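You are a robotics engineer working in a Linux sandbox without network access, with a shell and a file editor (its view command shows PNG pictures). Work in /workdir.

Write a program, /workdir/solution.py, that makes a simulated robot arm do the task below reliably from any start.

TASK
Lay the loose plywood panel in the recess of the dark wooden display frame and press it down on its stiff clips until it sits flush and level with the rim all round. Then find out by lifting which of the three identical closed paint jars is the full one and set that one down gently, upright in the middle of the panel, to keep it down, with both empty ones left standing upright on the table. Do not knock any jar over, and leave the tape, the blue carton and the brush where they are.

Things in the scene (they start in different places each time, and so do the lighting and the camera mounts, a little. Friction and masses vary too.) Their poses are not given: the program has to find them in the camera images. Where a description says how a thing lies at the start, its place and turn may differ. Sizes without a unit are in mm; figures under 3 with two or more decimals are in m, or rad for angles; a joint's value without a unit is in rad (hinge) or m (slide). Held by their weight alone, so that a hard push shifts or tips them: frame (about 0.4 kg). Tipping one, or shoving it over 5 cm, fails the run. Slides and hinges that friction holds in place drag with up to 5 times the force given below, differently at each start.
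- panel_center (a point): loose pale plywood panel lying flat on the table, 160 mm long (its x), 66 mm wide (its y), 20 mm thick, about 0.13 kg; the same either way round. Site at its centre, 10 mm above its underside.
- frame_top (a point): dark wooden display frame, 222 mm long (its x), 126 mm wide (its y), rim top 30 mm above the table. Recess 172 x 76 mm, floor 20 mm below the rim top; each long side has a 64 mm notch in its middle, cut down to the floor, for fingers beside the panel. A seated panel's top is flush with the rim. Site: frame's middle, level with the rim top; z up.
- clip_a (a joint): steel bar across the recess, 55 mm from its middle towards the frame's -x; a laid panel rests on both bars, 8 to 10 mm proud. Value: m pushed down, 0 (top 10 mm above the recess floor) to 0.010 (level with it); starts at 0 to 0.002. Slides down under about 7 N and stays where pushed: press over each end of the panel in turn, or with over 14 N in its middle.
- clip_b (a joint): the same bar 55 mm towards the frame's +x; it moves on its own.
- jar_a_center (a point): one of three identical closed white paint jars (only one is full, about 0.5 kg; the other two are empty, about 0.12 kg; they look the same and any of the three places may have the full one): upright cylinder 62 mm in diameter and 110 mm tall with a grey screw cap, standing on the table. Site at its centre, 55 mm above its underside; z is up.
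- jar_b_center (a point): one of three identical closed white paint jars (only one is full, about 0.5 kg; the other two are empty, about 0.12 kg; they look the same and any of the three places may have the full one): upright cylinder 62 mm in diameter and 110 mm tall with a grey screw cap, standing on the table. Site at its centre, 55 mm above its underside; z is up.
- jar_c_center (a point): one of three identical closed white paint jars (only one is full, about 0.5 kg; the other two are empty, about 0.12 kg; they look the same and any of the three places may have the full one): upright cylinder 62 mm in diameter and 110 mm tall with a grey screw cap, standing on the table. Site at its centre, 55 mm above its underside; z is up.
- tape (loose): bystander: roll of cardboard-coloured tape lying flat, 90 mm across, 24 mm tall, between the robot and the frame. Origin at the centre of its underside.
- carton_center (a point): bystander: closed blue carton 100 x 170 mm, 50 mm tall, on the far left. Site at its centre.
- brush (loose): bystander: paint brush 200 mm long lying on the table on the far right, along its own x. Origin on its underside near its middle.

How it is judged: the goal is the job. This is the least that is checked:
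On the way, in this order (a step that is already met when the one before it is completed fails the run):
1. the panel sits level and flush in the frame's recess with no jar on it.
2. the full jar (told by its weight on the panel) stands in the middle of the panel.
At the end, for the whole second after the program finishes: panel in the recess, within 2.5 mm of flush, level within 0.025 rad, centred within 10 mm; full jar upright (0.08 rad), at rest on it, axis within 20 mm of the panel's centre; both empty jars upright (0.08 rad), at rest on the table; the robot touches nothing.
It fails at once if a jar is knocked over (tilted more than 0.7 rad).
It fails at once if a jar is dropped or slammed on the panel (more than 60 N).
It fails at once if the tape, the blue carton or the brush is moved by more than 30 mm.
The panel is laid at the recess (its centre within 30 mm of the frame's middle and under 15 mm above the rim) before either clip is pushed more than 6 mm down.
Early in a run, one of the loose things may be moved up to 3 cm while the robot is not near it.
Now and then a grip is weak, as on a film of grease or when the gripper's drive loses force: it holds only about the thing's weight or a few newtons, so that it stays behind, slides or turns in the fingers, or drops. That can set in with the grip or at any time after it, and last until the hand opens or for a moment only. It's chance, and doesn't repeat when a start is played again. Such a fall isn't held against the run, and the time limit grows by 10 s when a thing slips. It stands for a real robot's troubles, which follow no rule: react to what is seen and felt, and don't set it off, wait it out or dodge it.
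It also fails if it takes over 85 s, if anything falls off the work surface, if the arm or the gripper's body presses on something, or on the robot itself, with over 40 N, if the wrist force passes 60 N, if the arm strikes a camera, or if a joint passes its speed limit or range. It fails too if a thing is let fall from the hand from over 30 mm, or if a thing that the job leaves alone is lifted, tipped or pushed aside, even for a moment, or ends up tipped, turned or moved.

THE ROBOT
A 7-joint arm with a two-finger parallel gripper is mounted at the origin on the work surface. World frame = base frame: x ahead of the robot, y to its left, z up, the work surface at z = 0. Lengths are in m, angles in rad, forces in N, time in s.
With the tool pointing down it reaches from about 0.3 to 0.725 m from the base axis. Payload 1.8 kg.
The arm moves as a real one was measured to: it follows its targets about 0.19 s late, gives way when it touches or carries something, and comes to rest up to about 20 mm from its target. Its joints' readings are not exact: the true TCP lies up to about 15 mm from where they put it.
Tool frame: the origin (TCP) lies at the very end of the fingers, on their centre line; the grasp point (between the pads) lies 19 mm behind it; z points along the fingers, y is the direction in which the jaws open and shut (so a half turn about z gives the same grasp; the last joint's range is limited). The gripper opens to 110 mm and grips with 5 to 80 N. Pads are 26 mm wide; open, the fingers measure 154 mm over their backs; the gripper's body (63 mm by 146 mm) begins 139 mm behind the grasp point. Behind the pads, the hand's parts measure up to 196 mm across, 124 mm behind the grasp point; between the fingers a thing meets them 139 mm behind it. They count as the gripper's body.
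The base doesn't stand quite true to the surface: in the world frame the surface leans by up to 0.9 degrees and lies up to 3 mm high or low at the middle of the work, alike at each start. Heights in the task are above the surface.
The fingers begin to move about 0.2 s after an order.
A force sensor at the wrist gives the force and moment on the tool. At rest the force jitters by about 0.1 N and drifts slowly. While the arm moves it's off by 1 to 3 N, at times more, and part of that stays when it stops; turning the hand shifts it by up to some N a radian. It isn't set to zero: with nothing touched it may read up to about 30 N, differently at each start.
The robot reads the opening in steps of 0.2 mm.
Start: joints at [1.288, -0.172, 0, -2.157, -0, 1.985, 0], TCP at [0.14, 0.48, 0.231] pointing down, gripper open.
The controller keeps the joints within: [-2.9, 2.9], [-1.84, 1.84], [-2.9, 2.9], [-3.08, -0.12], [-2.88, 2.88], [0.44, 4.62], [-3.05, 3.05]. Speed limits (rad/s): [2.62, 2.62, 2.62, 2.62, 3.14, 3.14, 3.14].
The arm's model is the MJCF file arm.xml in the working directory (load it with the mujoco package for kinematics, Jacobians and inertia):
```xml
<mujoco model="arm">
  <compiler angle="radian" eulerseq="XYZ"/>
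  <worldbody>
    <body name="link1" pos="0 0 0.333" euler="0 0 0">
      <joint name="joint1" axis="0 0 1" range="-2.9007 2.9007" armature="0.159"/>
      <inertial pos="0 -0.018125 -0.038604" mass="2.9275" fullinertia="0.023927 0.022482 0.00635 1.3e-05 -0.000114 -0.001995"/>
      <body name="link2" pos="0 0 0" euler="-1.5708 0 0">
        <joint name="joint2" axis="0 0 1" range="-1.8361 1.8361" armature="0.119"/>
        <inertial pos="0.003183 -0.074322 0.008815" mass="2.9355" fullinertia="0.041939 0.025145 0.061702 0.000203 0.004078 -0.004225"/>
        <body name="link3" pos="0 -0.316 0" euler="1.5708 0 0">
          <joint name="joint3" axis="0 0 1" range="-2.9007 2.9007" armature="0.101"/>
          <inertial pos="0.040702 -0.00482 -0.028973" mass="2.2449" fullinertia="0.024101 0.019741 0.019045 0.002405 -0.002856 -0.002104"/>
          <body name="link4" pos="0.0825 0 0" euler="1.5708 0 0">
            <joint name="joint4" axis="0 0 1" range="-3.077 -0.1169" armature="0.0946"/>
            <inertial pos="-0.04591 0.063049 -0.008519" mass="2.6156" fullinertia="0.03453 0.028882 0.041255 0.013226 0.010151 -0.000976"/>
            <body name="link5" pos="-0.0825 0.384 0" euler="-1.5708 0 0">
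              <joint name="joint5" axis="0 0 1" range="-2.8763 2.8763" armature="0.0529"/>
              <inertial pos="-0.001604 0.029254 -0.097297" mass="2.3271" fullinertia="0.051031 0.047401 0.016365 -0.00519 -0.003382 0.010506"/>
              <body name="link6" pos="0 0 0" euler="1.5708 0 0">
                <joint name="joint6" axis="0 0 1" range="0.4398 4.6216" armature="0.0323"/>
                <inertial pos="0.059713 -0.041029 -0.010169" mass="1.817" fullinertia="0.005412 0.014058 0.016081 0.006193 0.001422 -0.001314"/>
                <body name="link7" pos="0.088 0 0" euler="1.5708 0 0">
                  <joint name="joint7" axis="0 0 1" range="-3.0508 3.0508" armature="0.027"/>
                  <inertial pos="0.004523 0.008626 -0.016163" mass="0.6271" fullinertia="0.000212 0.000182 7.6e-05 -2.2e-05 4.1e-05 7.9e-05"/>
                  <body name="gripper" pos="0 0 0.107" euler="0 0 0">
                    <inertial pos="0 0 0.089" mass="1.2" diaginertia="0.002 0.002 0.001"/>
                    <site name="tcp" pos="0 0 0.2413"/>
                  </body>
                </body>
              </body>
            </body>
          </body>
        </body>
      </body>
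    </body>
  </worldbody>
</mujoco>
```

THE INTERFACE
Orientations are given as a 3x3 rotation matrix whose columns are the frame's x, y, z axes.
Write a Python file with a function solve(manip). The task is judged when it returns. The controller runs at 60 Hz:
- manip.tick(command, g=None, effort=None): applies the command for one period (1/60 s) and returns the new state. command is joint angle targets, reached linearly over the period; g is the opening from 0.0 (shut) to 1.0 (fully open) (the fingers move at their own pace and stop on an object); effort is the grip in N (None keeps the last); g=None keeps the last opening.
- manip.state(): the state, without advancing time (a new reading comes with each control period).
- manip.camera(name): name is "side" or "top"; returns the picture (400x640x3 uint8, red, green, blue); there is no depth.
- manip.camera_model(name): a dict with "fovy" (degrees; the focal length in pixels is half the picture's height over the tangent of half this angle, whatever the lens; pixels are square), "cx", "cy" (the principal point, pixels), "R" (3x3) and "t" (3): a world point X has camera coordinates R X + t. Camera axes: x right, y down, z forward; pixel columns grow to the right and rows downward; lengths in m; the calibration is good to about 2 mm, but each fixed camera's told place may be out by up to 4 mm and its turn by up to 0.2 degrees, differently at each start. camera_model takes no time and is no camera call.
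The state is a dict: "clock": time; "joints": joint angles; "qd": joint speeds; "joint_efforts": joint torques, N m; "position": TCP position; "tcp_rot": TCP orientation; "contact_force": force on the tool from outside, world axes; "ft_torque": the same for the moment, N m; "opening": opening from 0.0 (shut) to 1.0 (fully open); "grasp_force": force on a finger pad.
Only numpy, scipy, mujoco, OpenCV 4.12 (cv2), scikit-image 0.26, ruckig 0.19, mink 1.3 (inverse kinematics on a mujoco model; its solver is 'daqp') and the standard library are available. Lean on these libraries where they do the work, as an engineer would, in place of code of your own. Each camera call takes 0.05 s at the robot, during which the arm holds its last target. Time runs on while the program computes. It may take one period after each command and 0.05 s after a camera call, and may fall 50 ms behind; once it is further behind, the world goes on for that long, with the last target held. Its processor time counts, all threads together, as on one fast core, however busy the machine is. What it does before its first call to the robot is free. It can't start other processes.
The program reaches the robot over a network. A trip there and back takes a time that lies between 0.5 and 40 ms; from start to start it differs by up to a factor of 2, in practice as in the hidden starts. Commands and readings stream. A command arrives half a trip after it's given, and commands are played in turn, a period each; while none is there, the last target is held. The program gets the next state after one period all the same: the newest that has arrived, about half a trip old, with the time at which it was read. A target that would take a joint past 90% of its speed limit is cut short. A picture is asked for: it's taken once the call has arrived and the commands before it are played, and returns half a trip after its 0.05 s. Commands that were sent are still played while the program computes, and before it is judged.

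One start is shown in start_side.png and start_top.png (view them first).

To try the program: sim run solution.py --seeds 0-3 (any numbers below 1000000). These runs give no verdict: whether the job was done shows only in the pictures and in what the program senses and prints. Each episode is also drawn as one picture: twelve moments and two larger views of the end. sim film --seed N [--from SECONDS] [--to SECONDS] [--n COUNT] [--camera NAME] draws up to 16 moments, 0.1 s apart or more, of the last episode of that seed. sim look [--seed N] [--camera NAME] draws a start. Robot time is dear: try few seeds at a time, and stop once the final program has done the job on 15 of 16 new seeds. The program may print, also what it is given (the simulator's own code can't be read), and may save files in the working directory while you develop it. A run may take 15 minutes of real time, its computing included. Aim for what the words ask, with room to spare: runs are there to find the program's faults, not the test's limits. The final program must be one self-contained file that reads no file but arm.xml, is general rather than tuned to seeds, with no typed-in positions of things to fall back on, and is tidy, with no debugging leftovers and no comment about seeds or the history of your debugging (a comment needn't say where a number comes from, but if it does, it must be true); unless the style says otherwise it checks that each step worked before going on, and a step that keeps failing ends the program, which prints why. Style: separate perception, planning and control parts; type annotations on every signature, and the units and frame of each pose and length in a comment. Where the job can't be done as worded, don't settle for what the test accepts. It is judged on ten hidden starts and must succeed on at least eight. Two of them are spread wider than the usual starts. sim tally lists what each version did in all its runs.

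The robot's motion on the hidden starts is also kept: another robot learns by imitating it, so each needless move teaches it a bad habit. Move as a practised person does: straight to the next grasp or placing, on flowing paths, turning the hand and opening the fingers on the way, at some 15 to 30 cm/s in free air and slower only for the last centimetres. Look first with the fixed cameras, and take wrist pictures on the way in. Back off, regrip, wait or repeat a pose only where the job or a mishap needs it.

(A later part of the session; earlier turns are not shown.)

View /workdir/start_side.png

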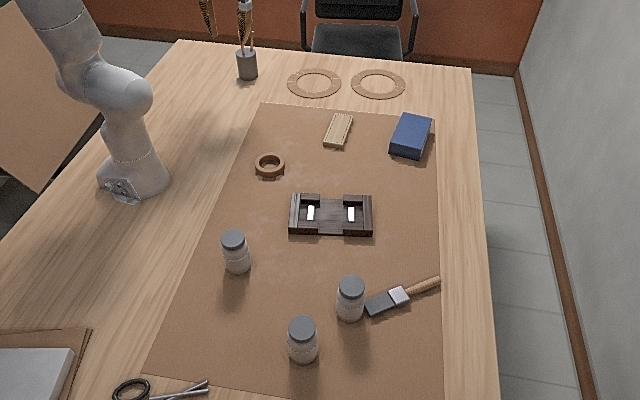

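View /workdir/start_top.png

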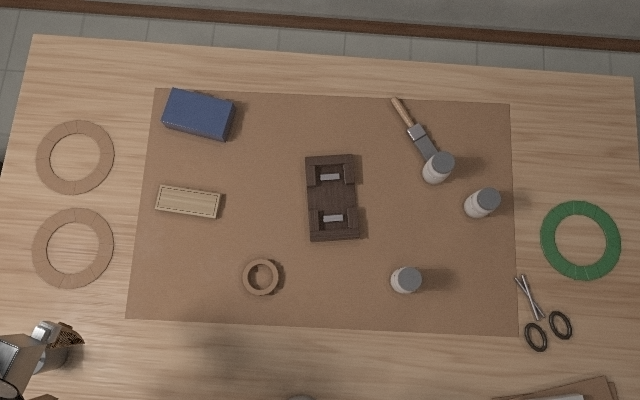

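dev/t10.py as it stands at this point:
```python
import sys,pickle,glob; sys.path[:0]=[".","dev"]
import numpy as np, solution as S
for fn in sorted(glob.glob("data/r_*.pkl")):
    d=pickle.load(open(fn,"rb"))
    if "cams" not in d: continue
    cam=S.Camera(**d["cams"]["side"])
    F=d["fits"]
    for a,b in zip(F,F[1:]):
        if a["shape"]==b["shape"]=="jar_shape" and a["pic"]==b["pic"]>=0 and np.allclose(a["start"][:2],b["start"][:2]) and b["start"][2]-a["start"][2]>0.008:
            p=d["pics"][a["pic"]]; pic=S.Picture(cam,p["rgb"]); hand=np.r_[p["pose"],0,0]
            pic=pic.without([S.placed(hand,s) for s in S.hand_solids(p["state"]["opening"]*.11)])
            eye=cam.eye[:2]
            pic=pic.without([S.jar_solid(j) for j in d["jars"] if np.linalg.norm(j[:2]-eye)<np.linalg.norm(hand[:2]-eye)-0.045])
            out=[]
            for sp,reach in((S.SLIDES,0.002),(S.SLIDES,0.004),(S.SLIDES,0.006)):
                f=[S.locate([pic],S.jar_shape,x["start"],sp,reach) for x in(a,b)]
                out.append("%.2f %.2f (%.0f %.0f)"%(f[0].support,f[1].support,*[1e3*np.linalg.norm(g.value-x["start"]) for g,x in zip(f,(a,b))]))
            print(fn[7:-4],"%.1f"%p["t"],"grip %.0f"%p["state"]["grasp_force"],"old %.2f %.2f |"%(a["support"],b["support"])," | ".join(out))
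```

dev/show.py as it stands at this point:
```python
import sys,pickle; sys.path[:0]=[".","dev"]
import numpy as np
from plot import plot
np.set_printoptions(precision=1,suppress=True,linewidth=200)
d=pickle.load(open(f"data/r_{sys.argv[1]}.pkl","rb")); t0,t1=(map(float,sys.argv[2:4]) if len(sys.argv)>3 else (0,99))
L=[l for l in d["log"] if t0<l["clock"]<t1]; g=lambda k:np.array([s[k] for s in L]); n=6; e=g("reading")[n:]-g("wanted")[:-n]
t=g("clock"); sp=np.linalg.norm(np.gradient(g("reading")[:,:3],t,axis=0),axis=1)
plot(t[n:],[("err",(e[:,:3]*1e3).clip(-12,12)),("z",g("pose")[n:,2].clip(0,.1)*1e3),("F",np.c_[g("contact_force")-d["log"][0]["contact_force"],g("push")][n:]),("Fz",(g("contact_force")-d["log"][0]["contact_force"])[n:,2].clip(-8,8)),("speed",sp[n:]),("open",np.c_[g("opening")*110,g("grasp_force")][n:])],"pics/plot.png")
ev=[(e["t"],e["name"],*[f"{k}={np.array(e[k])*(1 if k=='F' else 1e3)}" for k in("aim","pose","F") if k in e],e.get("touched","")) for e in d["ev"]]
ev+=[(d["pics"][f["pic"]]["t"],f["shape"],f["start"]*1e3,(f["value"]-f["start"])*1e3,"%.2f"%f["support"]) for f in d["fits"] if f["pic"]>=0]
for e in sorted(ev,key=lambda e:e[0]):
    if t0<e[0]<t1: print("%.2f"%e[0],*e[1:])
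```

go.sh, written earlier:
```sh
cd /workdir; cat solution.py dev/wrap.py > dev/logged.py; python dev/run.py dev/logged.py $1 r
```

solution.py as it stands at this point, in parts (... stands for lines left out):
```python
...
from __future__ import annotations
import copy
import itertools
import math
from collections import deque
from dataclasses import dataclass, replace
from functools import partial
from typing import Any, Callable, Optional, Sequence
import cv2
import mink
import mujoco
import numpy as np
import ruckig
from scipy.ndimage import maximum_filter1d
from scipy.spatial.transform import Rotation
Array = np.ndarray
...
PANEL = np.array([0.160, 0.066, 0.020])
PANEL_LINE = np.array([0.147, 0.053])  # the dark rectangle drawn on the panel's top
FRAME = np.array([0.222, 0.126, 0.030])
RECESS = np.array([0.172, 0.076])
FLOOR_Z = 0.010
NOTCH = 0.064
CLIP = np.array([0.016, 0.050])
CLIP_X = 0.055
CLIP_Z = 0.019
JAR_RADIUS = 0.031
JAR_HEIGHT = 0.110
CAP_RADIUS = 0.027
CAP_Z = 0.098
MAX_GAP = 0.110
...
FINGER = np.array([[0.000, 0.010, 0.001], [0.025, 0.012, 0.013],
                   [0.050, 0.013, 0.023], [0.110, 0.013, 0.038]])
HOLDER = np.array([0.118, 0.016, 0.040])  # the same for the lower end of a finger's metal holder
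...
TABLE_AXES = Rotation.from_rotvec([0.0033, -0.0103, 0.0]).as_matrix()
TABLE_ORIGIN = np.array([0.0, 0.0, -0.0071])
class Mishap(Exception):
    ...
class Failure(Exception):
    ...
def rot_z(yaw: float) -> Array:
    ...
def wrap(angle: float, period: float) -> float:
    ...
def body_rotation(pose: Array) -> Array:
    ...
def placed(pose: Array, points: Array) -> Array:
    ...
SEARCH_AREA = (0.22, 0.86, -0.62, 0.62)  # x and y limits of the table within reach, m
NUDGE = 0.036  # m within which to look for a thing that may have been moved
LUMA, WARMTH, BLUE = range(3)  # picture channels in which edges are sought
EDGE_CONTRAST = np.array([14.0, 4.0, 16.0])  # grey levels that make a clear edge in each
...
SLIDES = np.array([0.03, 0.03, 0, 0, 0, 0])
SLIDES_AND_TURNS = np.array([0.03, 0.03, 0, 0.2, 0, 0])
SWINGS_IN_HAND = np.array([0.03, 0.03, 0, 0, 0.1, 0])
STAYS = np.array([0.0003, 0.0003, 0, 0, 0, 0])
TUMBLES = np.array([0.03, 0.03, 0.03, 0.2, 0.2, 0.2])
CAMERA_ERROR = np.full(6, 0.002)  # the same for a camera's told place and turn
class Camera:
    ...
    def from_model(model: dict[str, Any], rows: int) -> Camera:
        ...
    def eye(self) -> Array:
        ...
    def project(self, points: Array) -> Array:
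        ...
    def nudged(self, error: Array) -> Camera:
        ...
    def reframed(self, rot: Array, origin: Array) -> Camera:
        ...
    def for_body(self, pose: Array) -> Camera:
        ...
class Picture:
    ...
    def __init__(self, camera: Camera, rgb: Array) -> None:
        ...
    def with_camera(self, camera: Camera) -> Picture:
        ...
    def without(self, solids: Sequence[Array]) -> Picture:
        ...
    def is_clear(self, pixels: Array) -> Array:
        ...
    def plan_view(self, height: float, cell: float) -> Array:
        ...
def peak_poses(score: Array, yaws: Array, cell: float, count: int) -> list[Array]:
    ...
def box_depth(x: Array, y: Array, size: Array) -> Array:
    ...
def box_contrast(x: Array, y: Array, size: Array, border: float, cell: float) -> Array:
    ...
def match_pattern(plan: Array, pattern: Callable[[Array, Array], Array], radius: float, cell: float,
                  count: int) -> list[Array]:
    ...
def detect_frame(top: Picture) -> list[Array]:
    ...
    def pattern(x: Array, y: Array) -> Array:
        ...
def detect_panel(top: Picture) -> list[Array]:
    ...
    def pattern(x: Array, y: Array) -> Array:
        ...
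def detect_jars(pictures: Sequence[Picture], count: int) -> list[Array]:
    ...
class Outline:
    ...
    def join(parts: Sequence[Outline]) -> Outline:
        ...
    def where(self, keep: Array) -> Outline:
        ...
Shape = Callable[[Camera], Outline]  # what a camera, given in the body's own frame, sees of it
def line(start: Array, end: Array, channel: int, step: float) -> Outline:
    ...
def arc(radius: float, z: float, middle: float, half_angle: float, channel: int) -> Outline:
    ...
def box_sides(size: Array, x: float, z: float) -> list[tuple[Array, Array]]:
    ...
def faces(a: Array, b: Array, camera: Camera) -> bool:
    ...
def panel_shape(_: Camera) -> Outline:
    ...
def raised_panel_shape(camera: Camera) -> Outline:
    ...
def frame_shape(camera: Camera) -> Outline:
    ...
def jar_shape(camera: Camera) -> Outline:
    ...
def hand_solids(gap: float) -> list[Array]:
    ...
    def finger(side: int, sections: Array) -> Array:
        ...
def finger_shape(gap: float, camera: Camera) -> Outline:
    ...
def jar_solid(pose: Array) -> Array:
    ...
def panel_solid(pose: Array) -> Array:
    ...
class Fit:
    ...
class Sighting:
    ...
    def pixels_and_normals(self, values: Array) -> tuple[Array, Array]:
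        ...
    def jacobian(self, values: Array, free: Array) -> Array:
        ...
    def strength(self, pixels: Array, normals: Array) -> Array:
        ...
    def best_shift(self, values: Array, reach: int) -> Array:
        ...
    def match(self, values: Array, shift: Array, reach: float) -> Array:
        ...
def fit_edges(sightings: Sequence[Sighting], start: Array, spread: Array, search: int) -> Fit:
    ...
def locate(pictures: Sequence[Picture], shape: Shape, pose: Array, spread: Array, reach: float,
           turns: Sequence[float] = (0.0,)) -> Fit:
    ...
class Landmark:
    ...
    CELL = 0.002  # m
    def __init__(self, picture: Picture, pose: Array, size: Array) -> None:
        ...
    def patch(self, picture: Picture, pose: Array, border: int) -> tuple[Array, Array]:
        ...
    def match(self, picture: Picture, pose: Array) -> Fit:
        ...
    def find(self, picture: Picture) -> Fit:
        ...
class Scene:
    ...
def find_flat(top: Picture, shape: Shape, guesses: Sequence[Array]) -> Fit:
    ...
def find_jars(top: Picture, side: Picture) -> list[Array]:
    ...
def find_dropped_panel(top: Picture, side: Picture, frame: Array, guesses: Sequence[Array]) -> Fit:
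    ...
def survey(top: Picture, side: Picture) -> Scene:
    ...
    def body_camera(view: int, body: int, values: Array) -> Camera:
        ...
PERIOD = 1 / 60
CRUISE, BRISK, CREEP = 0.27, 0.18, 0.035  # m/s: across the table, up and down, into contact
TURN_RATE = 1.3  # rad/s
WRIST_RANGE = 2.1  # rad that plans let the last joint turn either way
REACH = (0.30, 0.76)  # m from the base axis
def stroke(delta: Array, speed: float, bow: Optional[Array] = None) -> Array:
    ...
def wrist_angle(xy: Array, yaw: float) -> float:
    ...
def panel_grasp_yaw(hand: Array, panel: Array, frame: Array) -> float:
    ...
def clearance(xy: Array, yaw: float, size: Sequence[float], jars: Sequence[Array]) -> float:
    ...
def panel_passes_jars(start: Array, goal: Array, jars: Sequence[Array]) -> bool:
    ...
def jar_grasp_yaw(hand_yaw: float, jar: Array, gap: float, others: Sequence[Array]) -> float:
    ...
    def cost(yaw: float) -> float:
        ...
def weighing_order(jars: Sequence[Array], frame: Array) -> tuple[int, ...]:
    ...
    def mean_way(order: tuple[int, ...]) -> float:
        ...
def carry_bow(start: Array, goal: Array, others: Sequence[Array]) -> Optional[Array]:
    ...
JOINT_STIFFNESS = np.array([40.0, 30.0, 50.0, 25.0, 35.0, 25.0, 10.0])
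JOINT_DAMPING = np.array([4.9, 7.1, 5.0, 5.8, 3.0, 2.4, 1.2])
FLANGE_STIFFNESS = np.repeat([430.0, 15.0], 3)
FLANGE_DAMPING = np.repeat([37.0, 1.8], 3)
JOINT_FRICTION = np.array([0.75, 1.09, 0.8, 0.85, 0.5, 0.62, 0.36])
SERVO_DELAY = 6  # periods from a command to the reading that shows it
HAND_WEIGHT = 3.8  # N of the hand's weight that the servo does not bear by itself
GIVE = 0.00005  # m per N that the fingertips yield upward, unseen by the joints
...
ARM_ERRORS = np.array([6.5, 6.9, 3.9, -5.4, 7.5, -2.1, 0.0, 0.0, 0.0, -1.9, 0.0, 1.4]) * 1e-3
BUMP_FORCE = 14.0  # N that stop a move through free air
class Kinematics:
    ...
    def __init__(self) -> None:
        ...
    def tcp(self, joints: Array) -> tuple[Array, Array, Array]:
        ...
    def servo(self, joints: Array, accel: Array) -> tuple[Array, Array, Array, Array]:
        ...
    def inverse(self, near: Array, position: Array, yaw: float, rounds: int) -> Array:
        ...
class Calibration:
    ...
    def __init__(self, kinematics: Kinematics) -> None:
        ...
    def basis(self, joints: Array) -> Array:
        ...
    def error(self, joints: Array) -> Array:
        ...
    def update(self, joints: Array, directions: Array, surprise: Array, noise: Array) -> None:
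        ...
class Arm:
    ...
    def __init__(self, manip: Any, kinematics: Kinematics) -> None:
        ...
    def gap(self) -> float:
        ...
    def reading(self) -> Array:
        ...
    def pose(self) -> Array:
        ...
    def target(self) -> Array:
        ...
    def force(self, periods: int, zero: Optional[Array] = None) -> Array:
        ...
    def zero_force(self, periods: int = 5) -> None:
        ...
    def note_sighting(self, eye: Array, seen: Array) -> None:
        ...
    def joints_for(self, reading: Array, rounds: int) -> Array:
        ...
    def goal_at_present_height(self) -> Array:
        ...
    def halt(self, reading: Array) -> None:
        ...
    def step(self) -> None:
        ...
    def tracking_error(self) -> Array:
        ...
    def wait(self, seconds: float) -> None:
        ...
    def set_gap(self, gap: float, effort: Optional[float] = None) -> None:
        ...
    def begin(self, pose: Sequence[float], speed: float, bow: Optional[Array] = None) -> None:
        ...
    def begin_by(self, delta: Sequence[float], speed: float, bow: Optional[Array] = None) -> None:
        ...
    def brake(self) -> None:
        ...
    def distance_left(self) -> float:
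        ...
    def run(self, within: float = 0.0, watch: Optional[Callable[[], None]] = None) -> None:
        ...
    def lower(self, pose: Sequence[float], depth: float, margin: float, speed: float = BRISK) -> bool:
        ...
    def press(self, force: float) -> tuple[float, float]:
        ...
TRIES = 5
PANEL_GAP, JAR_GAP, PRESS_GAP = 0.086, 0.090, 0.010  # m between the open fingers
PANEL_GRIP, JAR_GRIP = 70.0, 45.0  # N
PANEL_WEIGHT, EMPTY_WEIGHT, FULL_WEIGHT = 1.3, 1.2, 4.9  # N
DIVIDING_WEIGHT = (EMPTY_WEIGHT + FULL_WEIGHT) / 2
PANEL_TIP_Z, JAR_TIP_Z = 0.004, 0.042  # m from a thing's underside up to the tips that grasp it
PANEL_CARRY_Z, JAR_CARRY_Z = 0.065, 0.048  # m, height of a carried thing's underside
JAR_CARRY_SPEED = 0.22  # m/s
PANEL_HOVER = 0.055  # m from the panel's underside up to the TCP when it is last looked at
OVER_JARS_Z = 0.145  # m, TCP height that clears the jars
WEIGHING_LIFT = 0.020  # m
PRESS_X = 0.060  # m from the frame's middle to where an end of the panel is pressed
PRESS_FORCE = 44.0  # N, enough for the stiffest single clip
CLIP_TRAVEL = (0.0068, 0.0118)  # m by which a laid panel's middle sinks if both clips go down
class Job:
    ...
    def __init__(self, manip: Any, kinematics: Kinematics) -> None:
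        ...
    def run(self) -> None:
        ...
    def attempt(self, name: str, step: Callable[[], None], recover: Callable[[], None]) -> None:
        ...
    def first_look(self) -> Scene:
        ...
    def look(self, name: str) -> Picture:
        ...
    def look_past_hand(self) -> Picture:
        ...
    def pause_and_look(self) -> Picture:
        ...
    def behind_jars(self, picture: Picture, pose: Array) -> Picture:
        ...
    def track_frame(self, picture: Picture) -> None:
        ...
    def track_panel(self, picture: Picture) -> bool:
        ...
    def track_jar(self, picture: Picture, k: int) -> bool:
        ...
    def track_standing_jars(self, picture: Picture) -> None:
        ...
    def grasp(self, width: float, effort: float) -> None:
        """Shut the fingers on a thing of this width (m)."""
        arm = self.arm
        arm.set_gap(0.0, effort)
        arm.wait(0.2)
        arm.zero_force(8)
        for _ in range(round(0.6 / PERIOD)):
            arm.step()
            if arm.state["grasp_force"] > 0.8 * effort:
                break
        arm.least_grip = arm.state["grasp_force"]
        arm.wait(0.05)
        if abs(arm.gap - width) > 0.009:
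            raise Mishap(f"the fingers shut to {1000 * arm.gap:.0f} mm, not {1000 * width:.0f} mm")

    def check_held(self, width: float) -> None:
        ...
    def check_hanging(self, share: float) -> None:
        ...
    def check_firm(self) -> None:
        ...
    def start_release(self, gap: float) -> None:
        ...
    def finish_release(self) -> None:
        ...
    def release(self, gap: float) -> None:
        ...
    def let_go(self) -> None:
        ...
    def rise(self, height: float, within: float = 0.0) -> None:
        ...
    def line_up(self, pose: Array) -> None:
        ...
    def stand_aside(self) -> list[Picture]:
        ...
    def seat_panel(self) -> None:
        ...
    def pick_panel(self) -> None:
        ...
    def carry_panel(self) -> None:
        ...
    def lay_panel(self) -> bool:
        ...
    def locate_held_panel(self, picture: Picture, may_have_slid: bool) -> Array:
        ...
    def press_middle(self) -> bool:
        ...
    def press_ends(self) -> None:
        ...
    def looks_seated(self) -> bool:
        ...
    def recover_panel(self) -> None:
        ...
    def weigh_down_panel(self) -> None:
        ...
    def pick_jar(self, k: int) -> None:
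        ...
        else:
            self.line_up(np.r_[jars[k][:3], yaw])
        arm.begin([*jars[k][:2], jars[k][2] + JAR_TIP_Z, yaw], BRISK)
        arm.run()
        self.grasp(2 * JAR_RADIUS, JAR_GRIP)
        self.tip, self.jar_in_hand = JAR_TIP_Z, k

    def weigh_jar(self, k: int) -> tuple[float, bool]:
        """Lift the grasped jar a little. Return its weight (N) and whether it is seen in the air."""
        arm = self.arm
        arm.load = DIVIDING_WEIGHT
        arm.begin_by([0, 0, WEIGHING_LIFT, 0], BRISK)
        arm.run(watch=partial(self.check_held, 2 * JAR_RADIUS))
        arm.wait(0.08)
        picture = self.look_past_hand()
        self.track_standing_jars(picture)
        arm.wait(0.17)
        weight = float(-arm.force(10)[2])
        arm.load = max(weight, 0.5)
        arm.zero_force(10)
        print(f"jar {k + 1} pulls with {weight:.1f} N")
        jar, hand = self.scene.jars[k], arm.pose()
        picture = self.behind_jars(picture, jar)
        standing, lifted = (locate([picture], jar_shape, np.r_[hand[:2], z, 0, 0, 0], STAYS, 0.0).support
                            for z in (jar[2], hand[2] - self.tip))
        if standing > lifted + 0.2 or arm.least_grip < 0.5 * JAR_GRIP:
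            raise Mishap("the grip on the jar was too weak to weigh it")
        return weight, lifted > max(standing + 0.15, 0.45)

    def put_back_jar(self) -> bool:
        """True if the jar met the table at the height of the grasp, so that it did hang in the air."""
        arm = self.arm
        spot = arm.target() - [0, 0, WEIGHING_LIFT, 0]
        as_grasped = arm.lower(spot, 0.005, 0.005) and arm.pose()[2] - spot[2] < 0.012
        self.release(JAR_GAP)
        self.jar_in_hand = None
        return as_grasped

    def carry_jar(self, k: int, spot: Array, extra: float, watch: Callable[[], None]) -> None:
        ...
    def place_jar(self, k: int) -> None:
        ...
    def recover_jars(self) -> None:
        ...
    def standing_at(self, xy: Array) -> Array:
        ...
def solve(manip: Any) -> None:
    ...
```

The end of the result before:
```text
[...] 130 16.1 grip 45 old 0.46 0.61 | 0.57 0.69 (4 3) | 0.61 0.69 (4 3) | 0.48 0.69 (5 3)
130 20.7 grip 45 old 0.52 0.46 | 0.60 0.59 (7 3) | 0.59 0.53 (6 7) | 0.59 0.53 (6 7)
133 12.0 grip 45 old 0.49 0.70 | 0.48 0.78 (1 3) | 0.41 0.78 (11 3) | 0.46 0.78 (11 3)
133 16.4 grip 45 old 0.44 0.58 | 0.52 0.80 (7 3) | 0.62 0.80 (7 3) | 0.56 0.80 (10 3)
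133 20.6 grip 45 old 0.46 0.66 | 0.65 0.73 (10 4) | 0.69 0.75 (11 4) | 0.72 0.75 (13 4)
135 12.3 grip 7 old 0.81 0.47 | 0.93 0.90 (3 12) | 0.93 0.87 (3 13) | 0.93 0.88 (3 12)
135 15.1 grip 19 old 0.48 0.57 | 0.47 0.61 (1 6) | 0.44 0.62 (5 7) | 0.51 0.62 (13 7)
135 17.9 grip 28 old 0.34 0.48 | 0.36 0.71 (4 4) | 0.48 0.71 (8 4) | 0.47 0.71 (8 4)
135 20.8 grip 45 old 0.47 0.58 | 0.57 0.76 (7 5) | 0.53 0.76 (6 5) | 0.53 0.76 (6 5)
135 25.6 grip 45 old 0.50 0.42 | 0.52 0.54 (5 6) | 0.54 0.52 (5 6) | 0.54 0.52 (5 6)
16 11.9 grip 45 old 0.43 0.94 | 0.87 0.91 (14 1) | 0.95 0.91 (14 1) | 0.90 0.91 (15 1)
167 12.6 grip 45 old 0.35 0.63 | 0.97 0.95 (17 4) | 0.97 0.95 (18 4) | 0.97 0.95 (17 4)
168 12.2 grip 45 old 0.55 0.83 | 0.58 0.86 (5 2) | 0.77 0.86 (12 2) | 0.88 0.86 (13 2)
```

```bash
cd /workdir && python - <<'E'
s=open("solution.py").read()
old=s[s.index("    def weigh_jar(self"):s.index("    def put_back_jar")]
new='''    def weigh_jar(self, k: int) -> tuple[float, bool]:
        """Lift the grasped jar a little. Return its weight (N) and whether it is seen in the air."""
        arm, jar = self.arm, self.scene.jars[k]
        picture = self.behind_jars(self.look_past_hand(), jar)
        grasped, hand = locate([picture], jar_shape, jar, SLIDES, 0.005).value, arm.pose()
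        arm.load = DIVIDING_WEIGHT
        arm.begin_by([0, 0, WEIGHING_LIFT, 0], BRISK)
        arm.run(watch=partial(self.check_held, 2 * JAR_RADIUS))
        arm.wait(0.08)
        picture = self.look_past_hand()
        self.track_standing_jars(picture)
        arm.wait(0.17)
        weight = float(-arm.force(10)[2])
        arm.load = max(weight, 0.5)
        arm.zero_force(10)
        print(f"jar {k + 1} pulls with {weight:.1f} N")
        standing, lifted = (locate([self.behind_jars(picture, jar)], jar_shape, pose, STAYS, 0.0).support
                            for pose in (grasped, grasped + np.r_[(arm.pose() - hand)[:3], 0, 0, 0]))
        seen_lifted = lifted > max(standing + 0.15, 0.45)
        surely_empty = seen_lifted and weight < DIVIDING_WEIGHT
        if standing > lifted + 0.2 or (arm.least_grip < 0.5 * JAR_GRIP and not surely_empty):
            raise Mishap("the grip on the jar was too weak")
        return weight, seen_lifted

'''
s=s.replace(old,new).replace("TRIES = 5","TRIES = 8")
s=s.replace("        arm.least_grip = arm.state[\"grasp_force\"]\n        arm.wait(0.05)\n","        arm.least_grip = arm.state[\"grasp_force\"]\n        arm.wait(0.03)\n")
open("solution.py","w").write(s)
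E
bash dev/go.sh 135,156,20 2>&1 | tail -40; cat > dev/t10.py <<'E'
import sys,pickle
import numpy as np
for sd in sys.argv[1:]:
    d=pickle.load(open(f"data/r_{sd}.pkl","rb")); F=d["fits"]
    for a,b in zip(F,F[1:]):
        if a["shape"]==b["shape"]=="jar_shape" and a["pic"]==b["pic"]>=0 and np.linalg.norm(a["start"][:2]-b["start"][:2])<0.01 and b["start"][2]-a["start"][2]>0.008:
            p=d["pics"][a["pic"]]; print(sd,"%.1f"%p["t"],"grip %.0f"%p["state"]["grasp_force"],"standing %.2f lifted %.2f"%(a["support"],b["support"]))
E
python dev/t10.py 135 156 20
```

```text
seed 135: ran (22.77 s, 0.28 s of it while the program computed)
  : {'wrist_N': 43.46, 'joint_speed': 0.44}
    pressed in its middle, the panel sank 9.3 mm
    jar 2 pulls with 0.9 N
    jar 3 pulls with 5.2 N
    done: the full jar stands 2 mm from the panel's middle
seed 156: ran (32.66 s, 0.28 s of it while the program computed)
  : {'wrist_N': 43.83, 'joint_speed': 0.38}
    trying to seat the panel: the panel is not where it was
    trying to seat the panel: the panel is not where it was
    pressed in its middle, the panel sank 8.9 mm
    jar 2 pulls with 1.3 N
    jar 3 pulls with 1.3 N
    jar 1 pulls with 0.1 N
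    trying to stand the full jar on the panel: the grip on the jar was too weak
    jar 1 pulls with 5.5 N
    the jar slid in the fingers as it was set down
    done: the full jar stands 2 mm from the panel's middle
seed 20: ran (26.13 s, 0.28 s of it while the program computed)
  : {'wrist_N': 43.89, 'joint_speed': 0.33}
    pressed in its middle, the panel sank 9.5 mm
    jar 3 pulls with 1.0 N
    jar 2 pulls with 1.4 N
    jar 1 pulls with 5.5 N
    done: the full jar stands 1 mm from the panel's middle
3 run
135 12.4 grip 45 standing 0.42 lifted 0.64
135 17.2 grip 45 standing 0.49 lifted 0.43
156 13.0 grip 45 standing 0.42 lifted 0.97
156 17.6 grip 45 standing 0.40 lifted 0.94
156 22.2 grip 18 standing 0.97 lifted 0.46
156 25.2 grip 45 standing 0.40 lifted 0.94
20 11.5 grip 45 standing 0.57 lifted 0.87
20 15.9 grip 45 standing 0.34 lifted 0.87
20 20.3 grip 45 standing 0.44 lifted 0.87
```

```bash
cd /workdir && python dev/show.py 156 22 33 | grep -v jar_shape; python dev/show.py 156 0 7 >/tmp/o; cat /tmp/o; python dev/show.py 156 24 33 >/dev/null; cat dev/t8.py; python - <<'E'
import sys,pickle; sys.path[:0]=[".","dev"]
import numpy as np, cv2
d=pickle.load(open("data/r_156.pkl","rb"))
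print([(round(p["t"],1),p["name"]) for p in d["pics"]]); print(d["panel"],d["frame"],d["jars"])
s=pickle.load(open("data/s_156.pkl","rb")); print(s.keys() if hasattr(s,"keys") else type(s))
ims=[p["rgb"] for p in d["pics"][:4]]
cv2.imwrite("pics/z1.png",cv2.resize(np.vstack([np.hstack(ims[:2]),np.hstack(ims[2:])])[...,::-1],None,fx=1.4,fy=1.4))
E
```

View /workdir/pics/z1.png

View /workdir/pics/plot.png

```text
22.23 finger [ 550.1 -444.5   65.6 -297.6    0.     0. ] [-1.6 -1.5  0.   0.   0.   0. ] 0.67
23.31 lower aim=[ 548.6 -444.3   42.  -296.7] pose=[ 548.6 -444.5   40.8 -297.6] F=[0.1 0.  2. ] False
23.66 finger [ 547.8 -443.8   37.9 -297.5    0.     0. ] [-1.8 -0.6  0.   0.   0.   0. ] 0.58
24.48 finger [ 549.8 -440.    39.9 -295.6    0.     0. ] [ 0.9 -2.1  0.   0.   0.   0. ] 0.67
25.16 finger [ 550.5 -440.5   59.8 -295.6    0.     0. ] [ 0.5 -1.7  0.   0.   0.   0. ] 0.67
29.71 lower aim=[ 616.5  109.9   72.  -297.5] pose=[ 616.   110.    70.4 -297.8] F=[-0.7 -0.2  3.1] False
31.07 finger [ 617.4  110.6  174.8 -297.8    0.     0. ] [0.1 1.5 0.  0.  0.  0. ] 0.73
2.68 finger [477.8 398.3  55.2  28.4   0.    0. ] [-1.6 -0.8  0.   0.   0.   0. ] 0.85
3.52 finger [473.9 419.6  55.1  27.4   0.    0. ] [ 0.4 -0.5  0.   0.   0.   0. ] 0.81
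4.57 lower aim=[473.7 420.2   4.   29.6] pose=[474.2 419.6   5.2  27.4] F=[-0.3  0.6 -0.7] False
import sys,pickle,time,glob,re; sys.path.insert(0,".")
from solution import *
np.set_printoptions(precision=1,suppress=True,linewidth=200)
for f in sorted(glob.glob("data/r_*.pkl")+glob.glob("data/old/r_*.pkl")+glob.glob("data/soft/*.pkl")):
    s=re.findall(r"\d+",f)[-1]; r=pickle.load(open(f,"rb")); d=pickle.load(open(f"data/s_{s}.pkl","rb"))
    sc=survey(*[Picture(Camera.from_model(d[c+"_m"],400),d[c]) for c in("top","side")]); out=[]
    for i,p in enumerate(r["pics"][:4]):
        pic=Picture(sc.cameras["side"],p["rgb"]).without([placed(np.r_[p["pose"],0,0],x) for x in hand_solids(p["state"]["opening"]*.11)]+[jar_solid(j) for j in sc.jars])
        held=p["state"]["grasp_force"]>30
        if p["name"]!="side": continue
        if held and p["pose"][2]>.055: continue
        if held: pic=pic.without([panel_solid(np.r_[p["pose"]-[0,0,.004,0],0,0])])
        for n,m in (("F",sc.frame_mark),)+((("P",sc.panel_mark),) if not held and i<3 else ()):
            t=time.process_time(); a=m.match(pic,m.pose); b=m.find(pic); t=time.process_time()-t
            out.append(f"{n}{i} {a.support:.2f} {(a.value-m.pose)[:2]*1e3}"+(f"->{b.support:.2f} {(b.value-m.pose)[[0,1,3]]*1e3} {t:.3f}s" if b.value is not m.pose else ""))
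    print(s,*out,sep=" | ")
[(2.3, 'side'), (2.7, 'side'), (3.1, 'side'), (3.5, 'side'), (3.6, 'side'), (7.2, 'side'), (9.4, 'side'), (12.3, 'side'), (13.0, 'side'), (16.9, 'side'), (17.6, 'side'), (21.5, 'side'), (22.2, 'side'), (23.7, 'side'), (24.5, 'side'), (25.2, 'side'), (31.1, 'side')]
[0.47713133 0.3982958  0.         0.02955908 0.         0.        ] [ 0.61629301  0.11087975  0.         -0.29933838  0.          0.        ] [array([ 0.54848466, -0.44267282,  0.        ,  0.        ,  0.        ,
        0.        ]), array([ 0.54293968, -0.07131235,  0.        ,  0.        ,  0.        ,
        0.        ]), array([ 0.49928711, -0.25237892,  0.        ,  0.        ,  0.        ,
        0.        ])]
dict_keys(['top', 'top_m', 'side', 'side_m', 'top2', 'state'])
```

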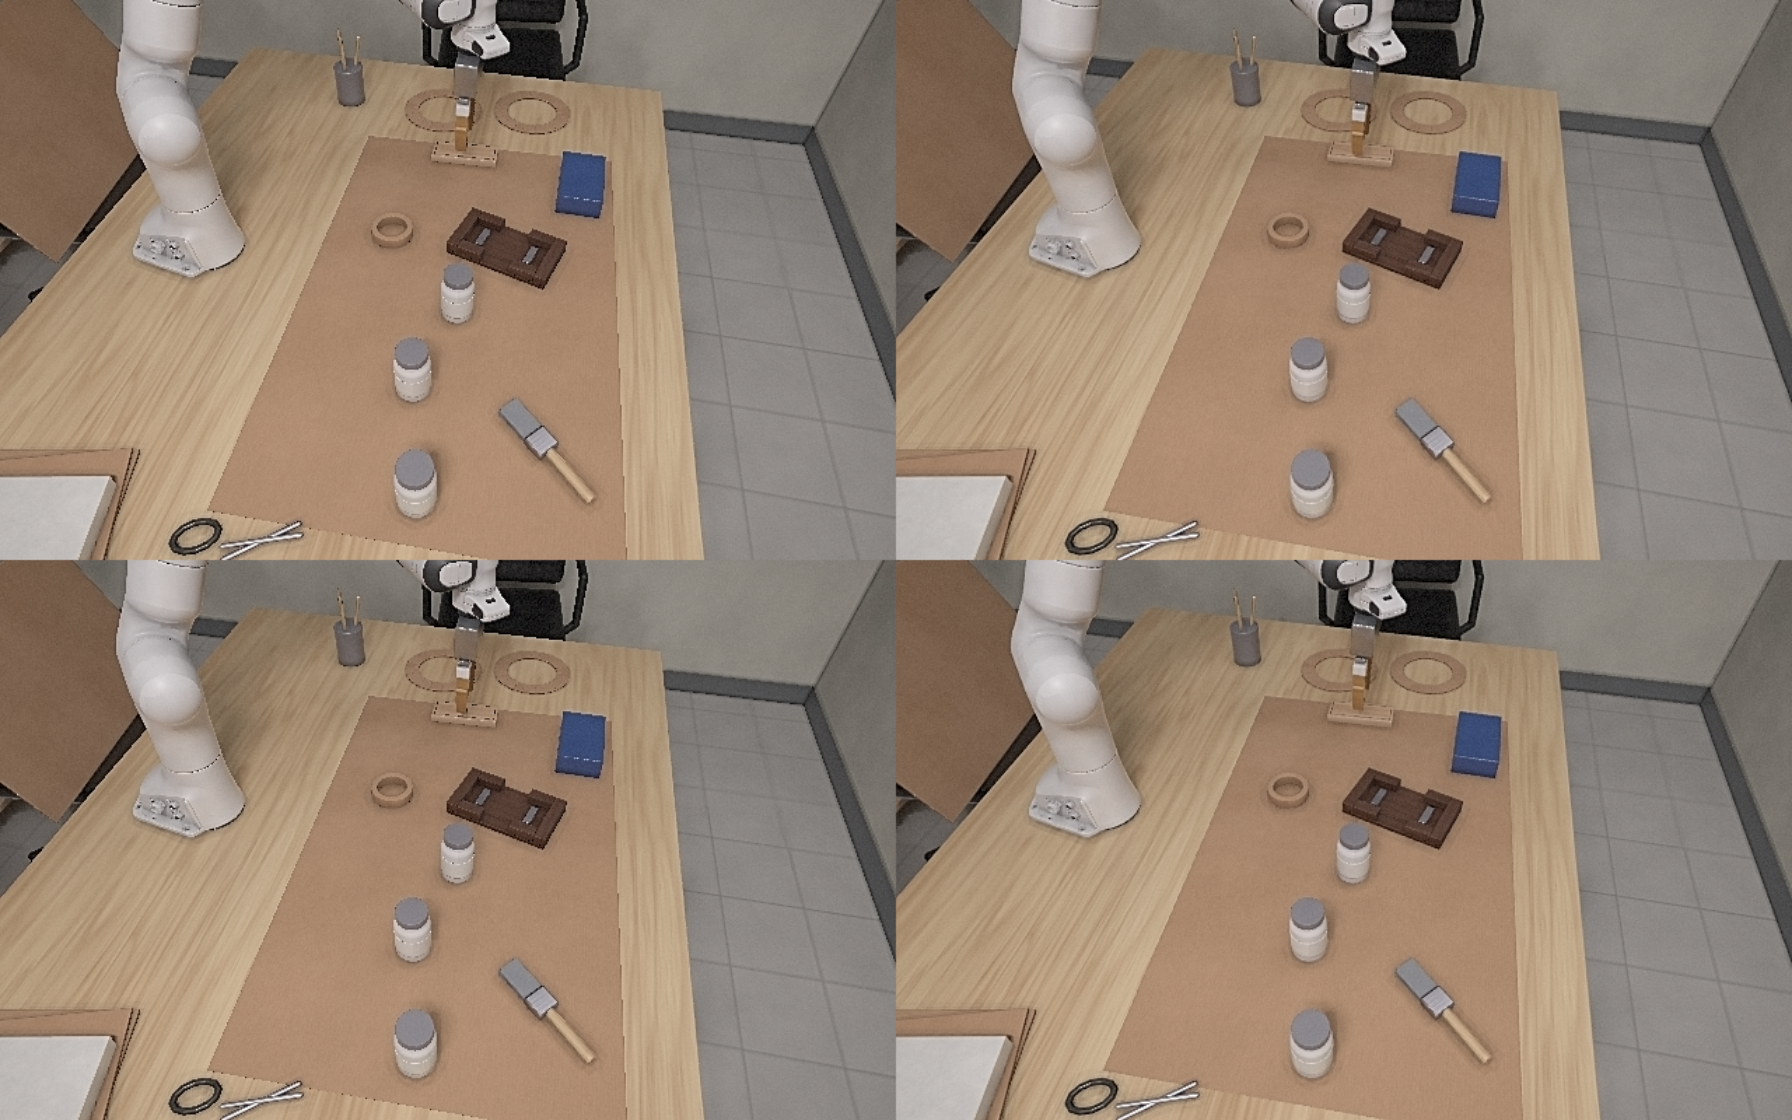

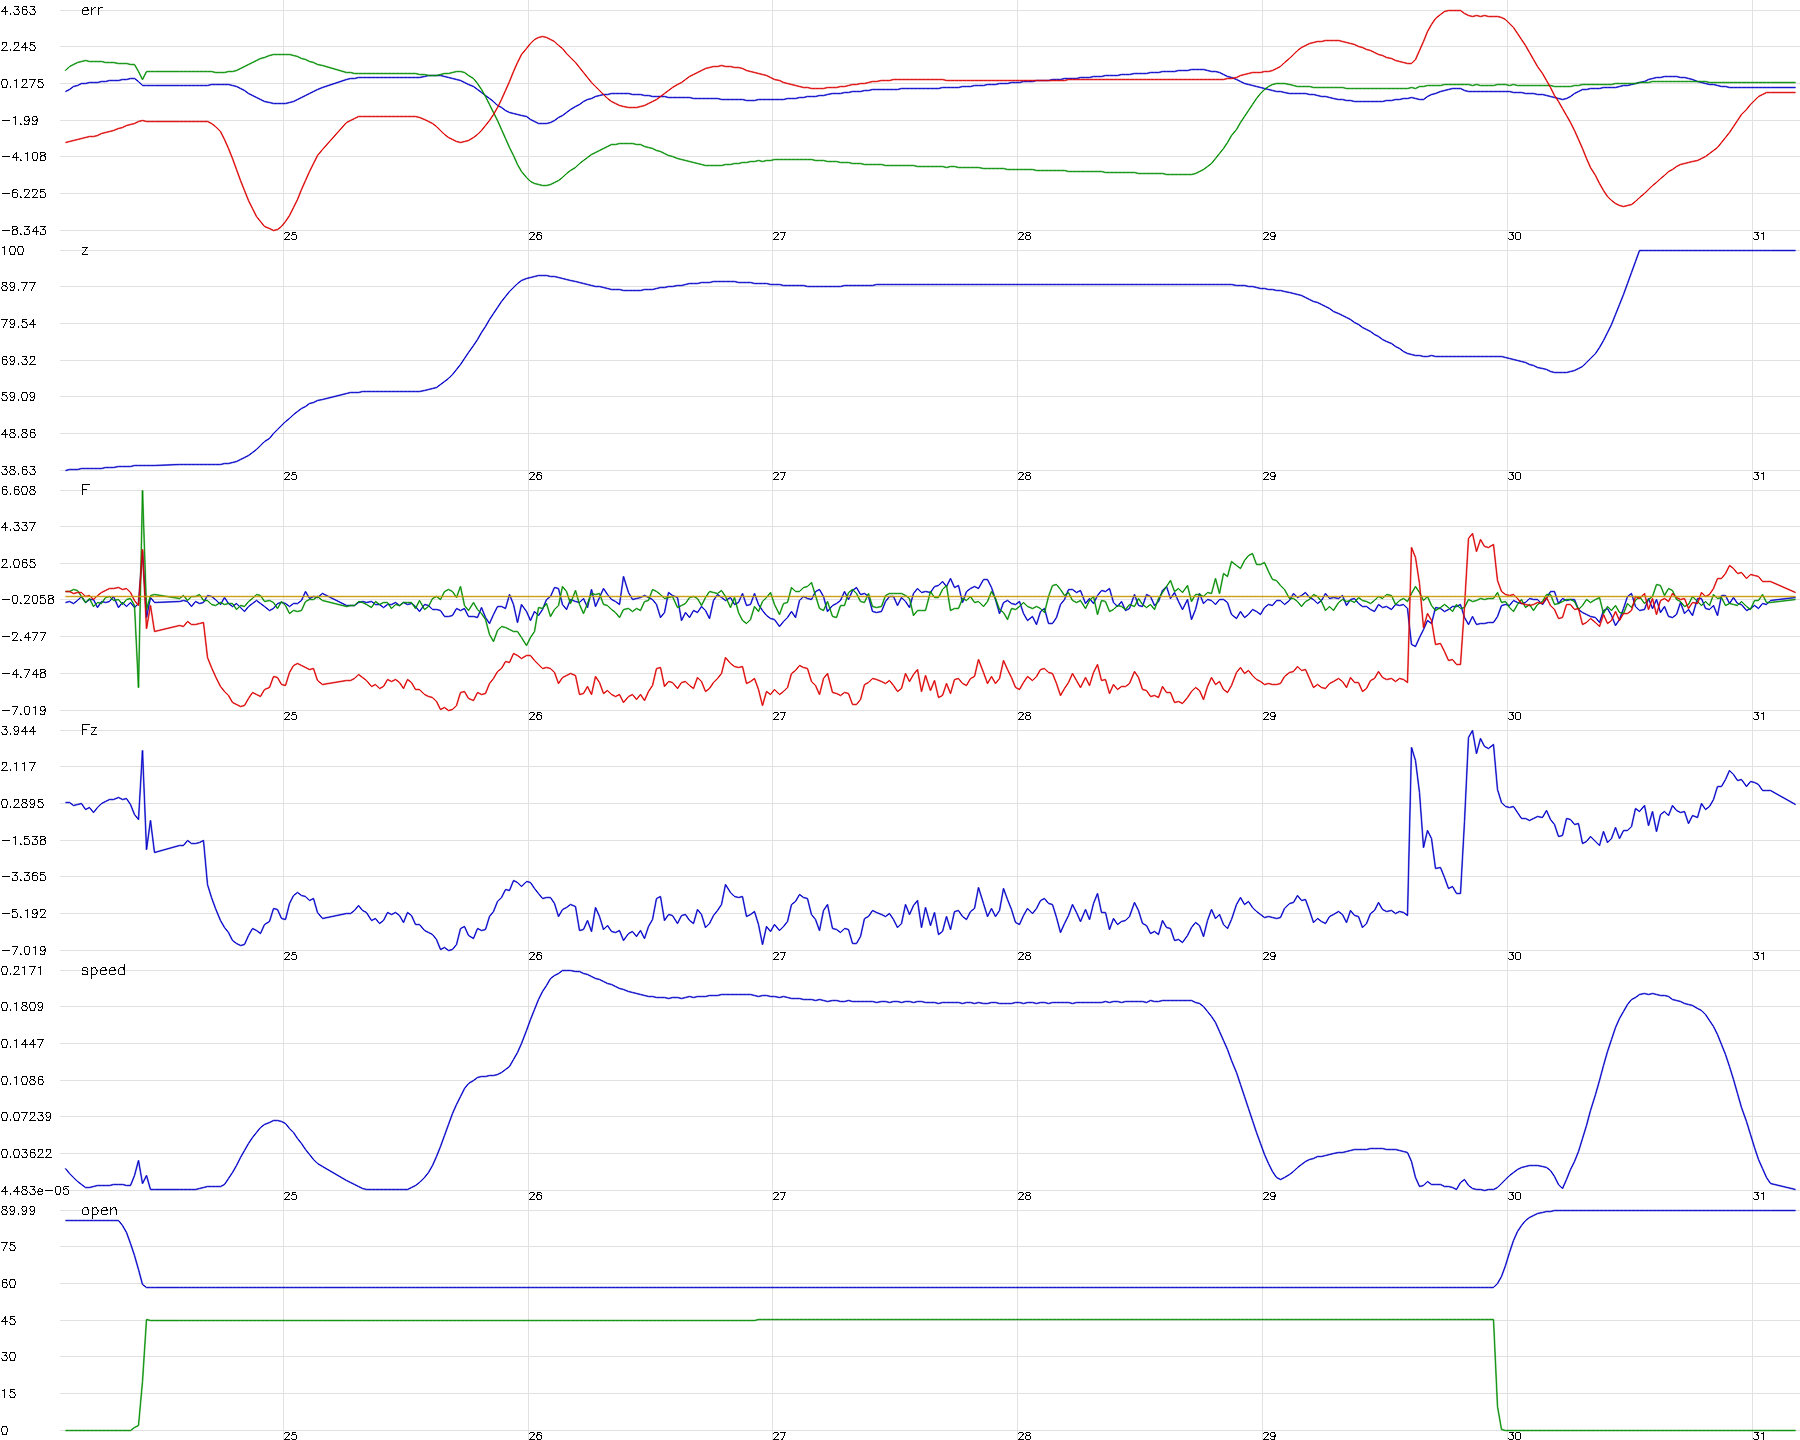

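```bash
cd /workdir && python dev/t8.py 2>&1 | cut -c1-330
```

```text
11 | F0 0.95 [0.1 0.4] | P0 0.59 [  5.6 -22. ]->0.59 [  5.6 -22.    0. ] 0.027s | F1 0.87 [-0.2  0.5] | F2 0.77 [-0.5  1. ]
4 | F0 0.93 [0. 0.] | P0 0.86 [ 0.6 -0.7] | F1 0.82 [0.5 0.8] | F2 0.69 [-0.8 -0.3]
5 | F0 0.89 [-0.1 -0.4] | P0 0.90 [-0.2 -0.5] | F1 0.83 [ 0.4 -0.1] | F2 0.78 [ 0.3 -0.5]
6 | F0 0.95 [-0.4 -0.1] | P0 0.91 [-0.1 -0.9] | F1 0.73 [-0.4 -0.1] | F2 0.69 [ 0.9 -0.2]
7 | F0 0.93 [0. 0.] | P0 0.72 [-0.1 -1.1] | F1 0.77 [ 0.4 -0.1] | F2 0.74 [ 1. -1.]
8 | F0 0.93 [ 0.1 -0.4] | P0 0.73 [17.2  0.7]->0.73 [17.2  0.7  0. ] 0.027s | F1 0.74 [-0.5  0.3] | F2 0.73 [0.7 0.6]
9 | F0 0.87 [-12.8  19.5]->0.87 [-12.8  19.5   0. ] 0.037s | P0 0.82 [ 0.6 -0. ] | F1 0.82 [-13.2  19.4]->0.82 [-13.2  19.4   0. ] 0.035s | F2 0.80 [-12.7  19.1]->0.80 [-12.7  19.1   0. ] 0.035s
105 | F0 0.92 [-0.   0.4] | P0 0.79 [ 0.4 -0.8] | F1 0.66 [0.8 0.4] | F2 0.67 [-0.8 -0.4]
108 | F0 0.96 [0. 0.] | P0 0.93 [ 0.3 -0.5] | F1 0.80 [-22.1 -11.5]->0.80 [-22.1 -11.5   0. ] 0.036s | F2 0.74 [-21.3 -11.8]->0.74 [-21.3 -11.8   0. ] 0.035s
12 | F0 0.94 [ 0.4 -0.1] | P0 0.91 [-0.1 -0.9] | F1 0.84 [0.1 0.4] | F2 0.77 [ 0.4 -0.1]
130 | F0 0.98 [0. 0.] | P0 0.86 [ 0.2 -0.5] | F1 0.81 [15.3 -5.8]->0.81 [15.3 -5.8  0. ] 0.039s | F2 0.75 [14.8 -6.1]->0.75 [14.8 -6.1  0. ] 0.039s
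133 | F0 0.92 [0. 0.] | P0 0.91 [-0.3 -0.8] | F1 0.79 [-0.   0.8] | F2 0.78 [ 0.4 -0.8]
135 | F0 0.98 [0. 0.] | P0 0.83 [0.3 0.9] | F1 0.82 [23.1  0.4]->0.82 [23.1  0.4  0. ] 0.038s | F2 0.77 [24.2 -0.1]->0.77 [24.2 -0.1  0. ] 0.037s | F3 0.51 [23.5  0.6]->0.51 [23.5  0.6  0. ] 0.037s
156 | F0 0.94 [0.5 0.3] | P0 0.41 [-3.8 21.5]->0.41 [-3.8 21.5  0. ] 0.028s | F1 0.96 [ 0.4 -0.1] | P1 0.52 [-3.4 21.1]->0.52 [-3.4 21.1  0. ] 0.027s | F2 0.94 [0.5 0.3] | P2 0.40 [-3.8 21.5]->0.40 [-3.8 21.5  0. ] 0.027s | F3 0.96 [ 0.4 -0.1]
16 | F0 0.96 [ 0.4 -0. ] | P0 0.86 [-0.  -0.4] | F1 0.83 [ 1.3 28.4]->0.83 [ 1.3 28.4  0. ] 0.037s | F2 0.84 [ 1.4 28.8]->0.84 [ 1.4 28.8  0. ] 0.036s
167 | F0 0.94 [0.5 0.3] | P0 0.83 [0. 0.] | F1 0.84 [0.5 0.3] | F2 0.85 [0. 0.]
168 | F0 0.83 [-0.1  0.4] | P0 0.74 [ 0.2 -1.1] | F1 0.68 [0.2 0.9] | F2 0.78 [-0.3 -0.5]
20 | F0 0.98 [-0.   0.4] | P0 0.93 [ 0.6 -0.9] | F1 0.80 [0.4 0.4] | F2 0.81 [ 0.4 -0.4] | F3 0.67 [-0.   0.8]
0 | F0 0.96 [ 0.4 -0.1] | P0 0.91 [-0.2  0.4] | F1 0.94 [ 9.6 12.7]->0.94 [ 9.6 12.7  0. ] 0.036s | P1 0.71 [-25.9 -11.6]->0.71 [-25.9 -11.6   0. ] 0.027s | F2 0.94 [ 9.6 12.7]->0.94 [ 9.6 12.7  0. ] 0.036s | P2 0.65 [-25.9 -11.6]->0.65 [-25.9 -11.6   0. ] 0.027s | F3 0.84 [10.  12.6]->0.84 [10.  12.6  0. ] 0.035s
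10 | F0 0.95 [0. 0.] | P0 0.91 [-0.1  0.9] | F1 0.84 [0.6 0.7] | F2 0.84 [ 0.8 -0.2]
```

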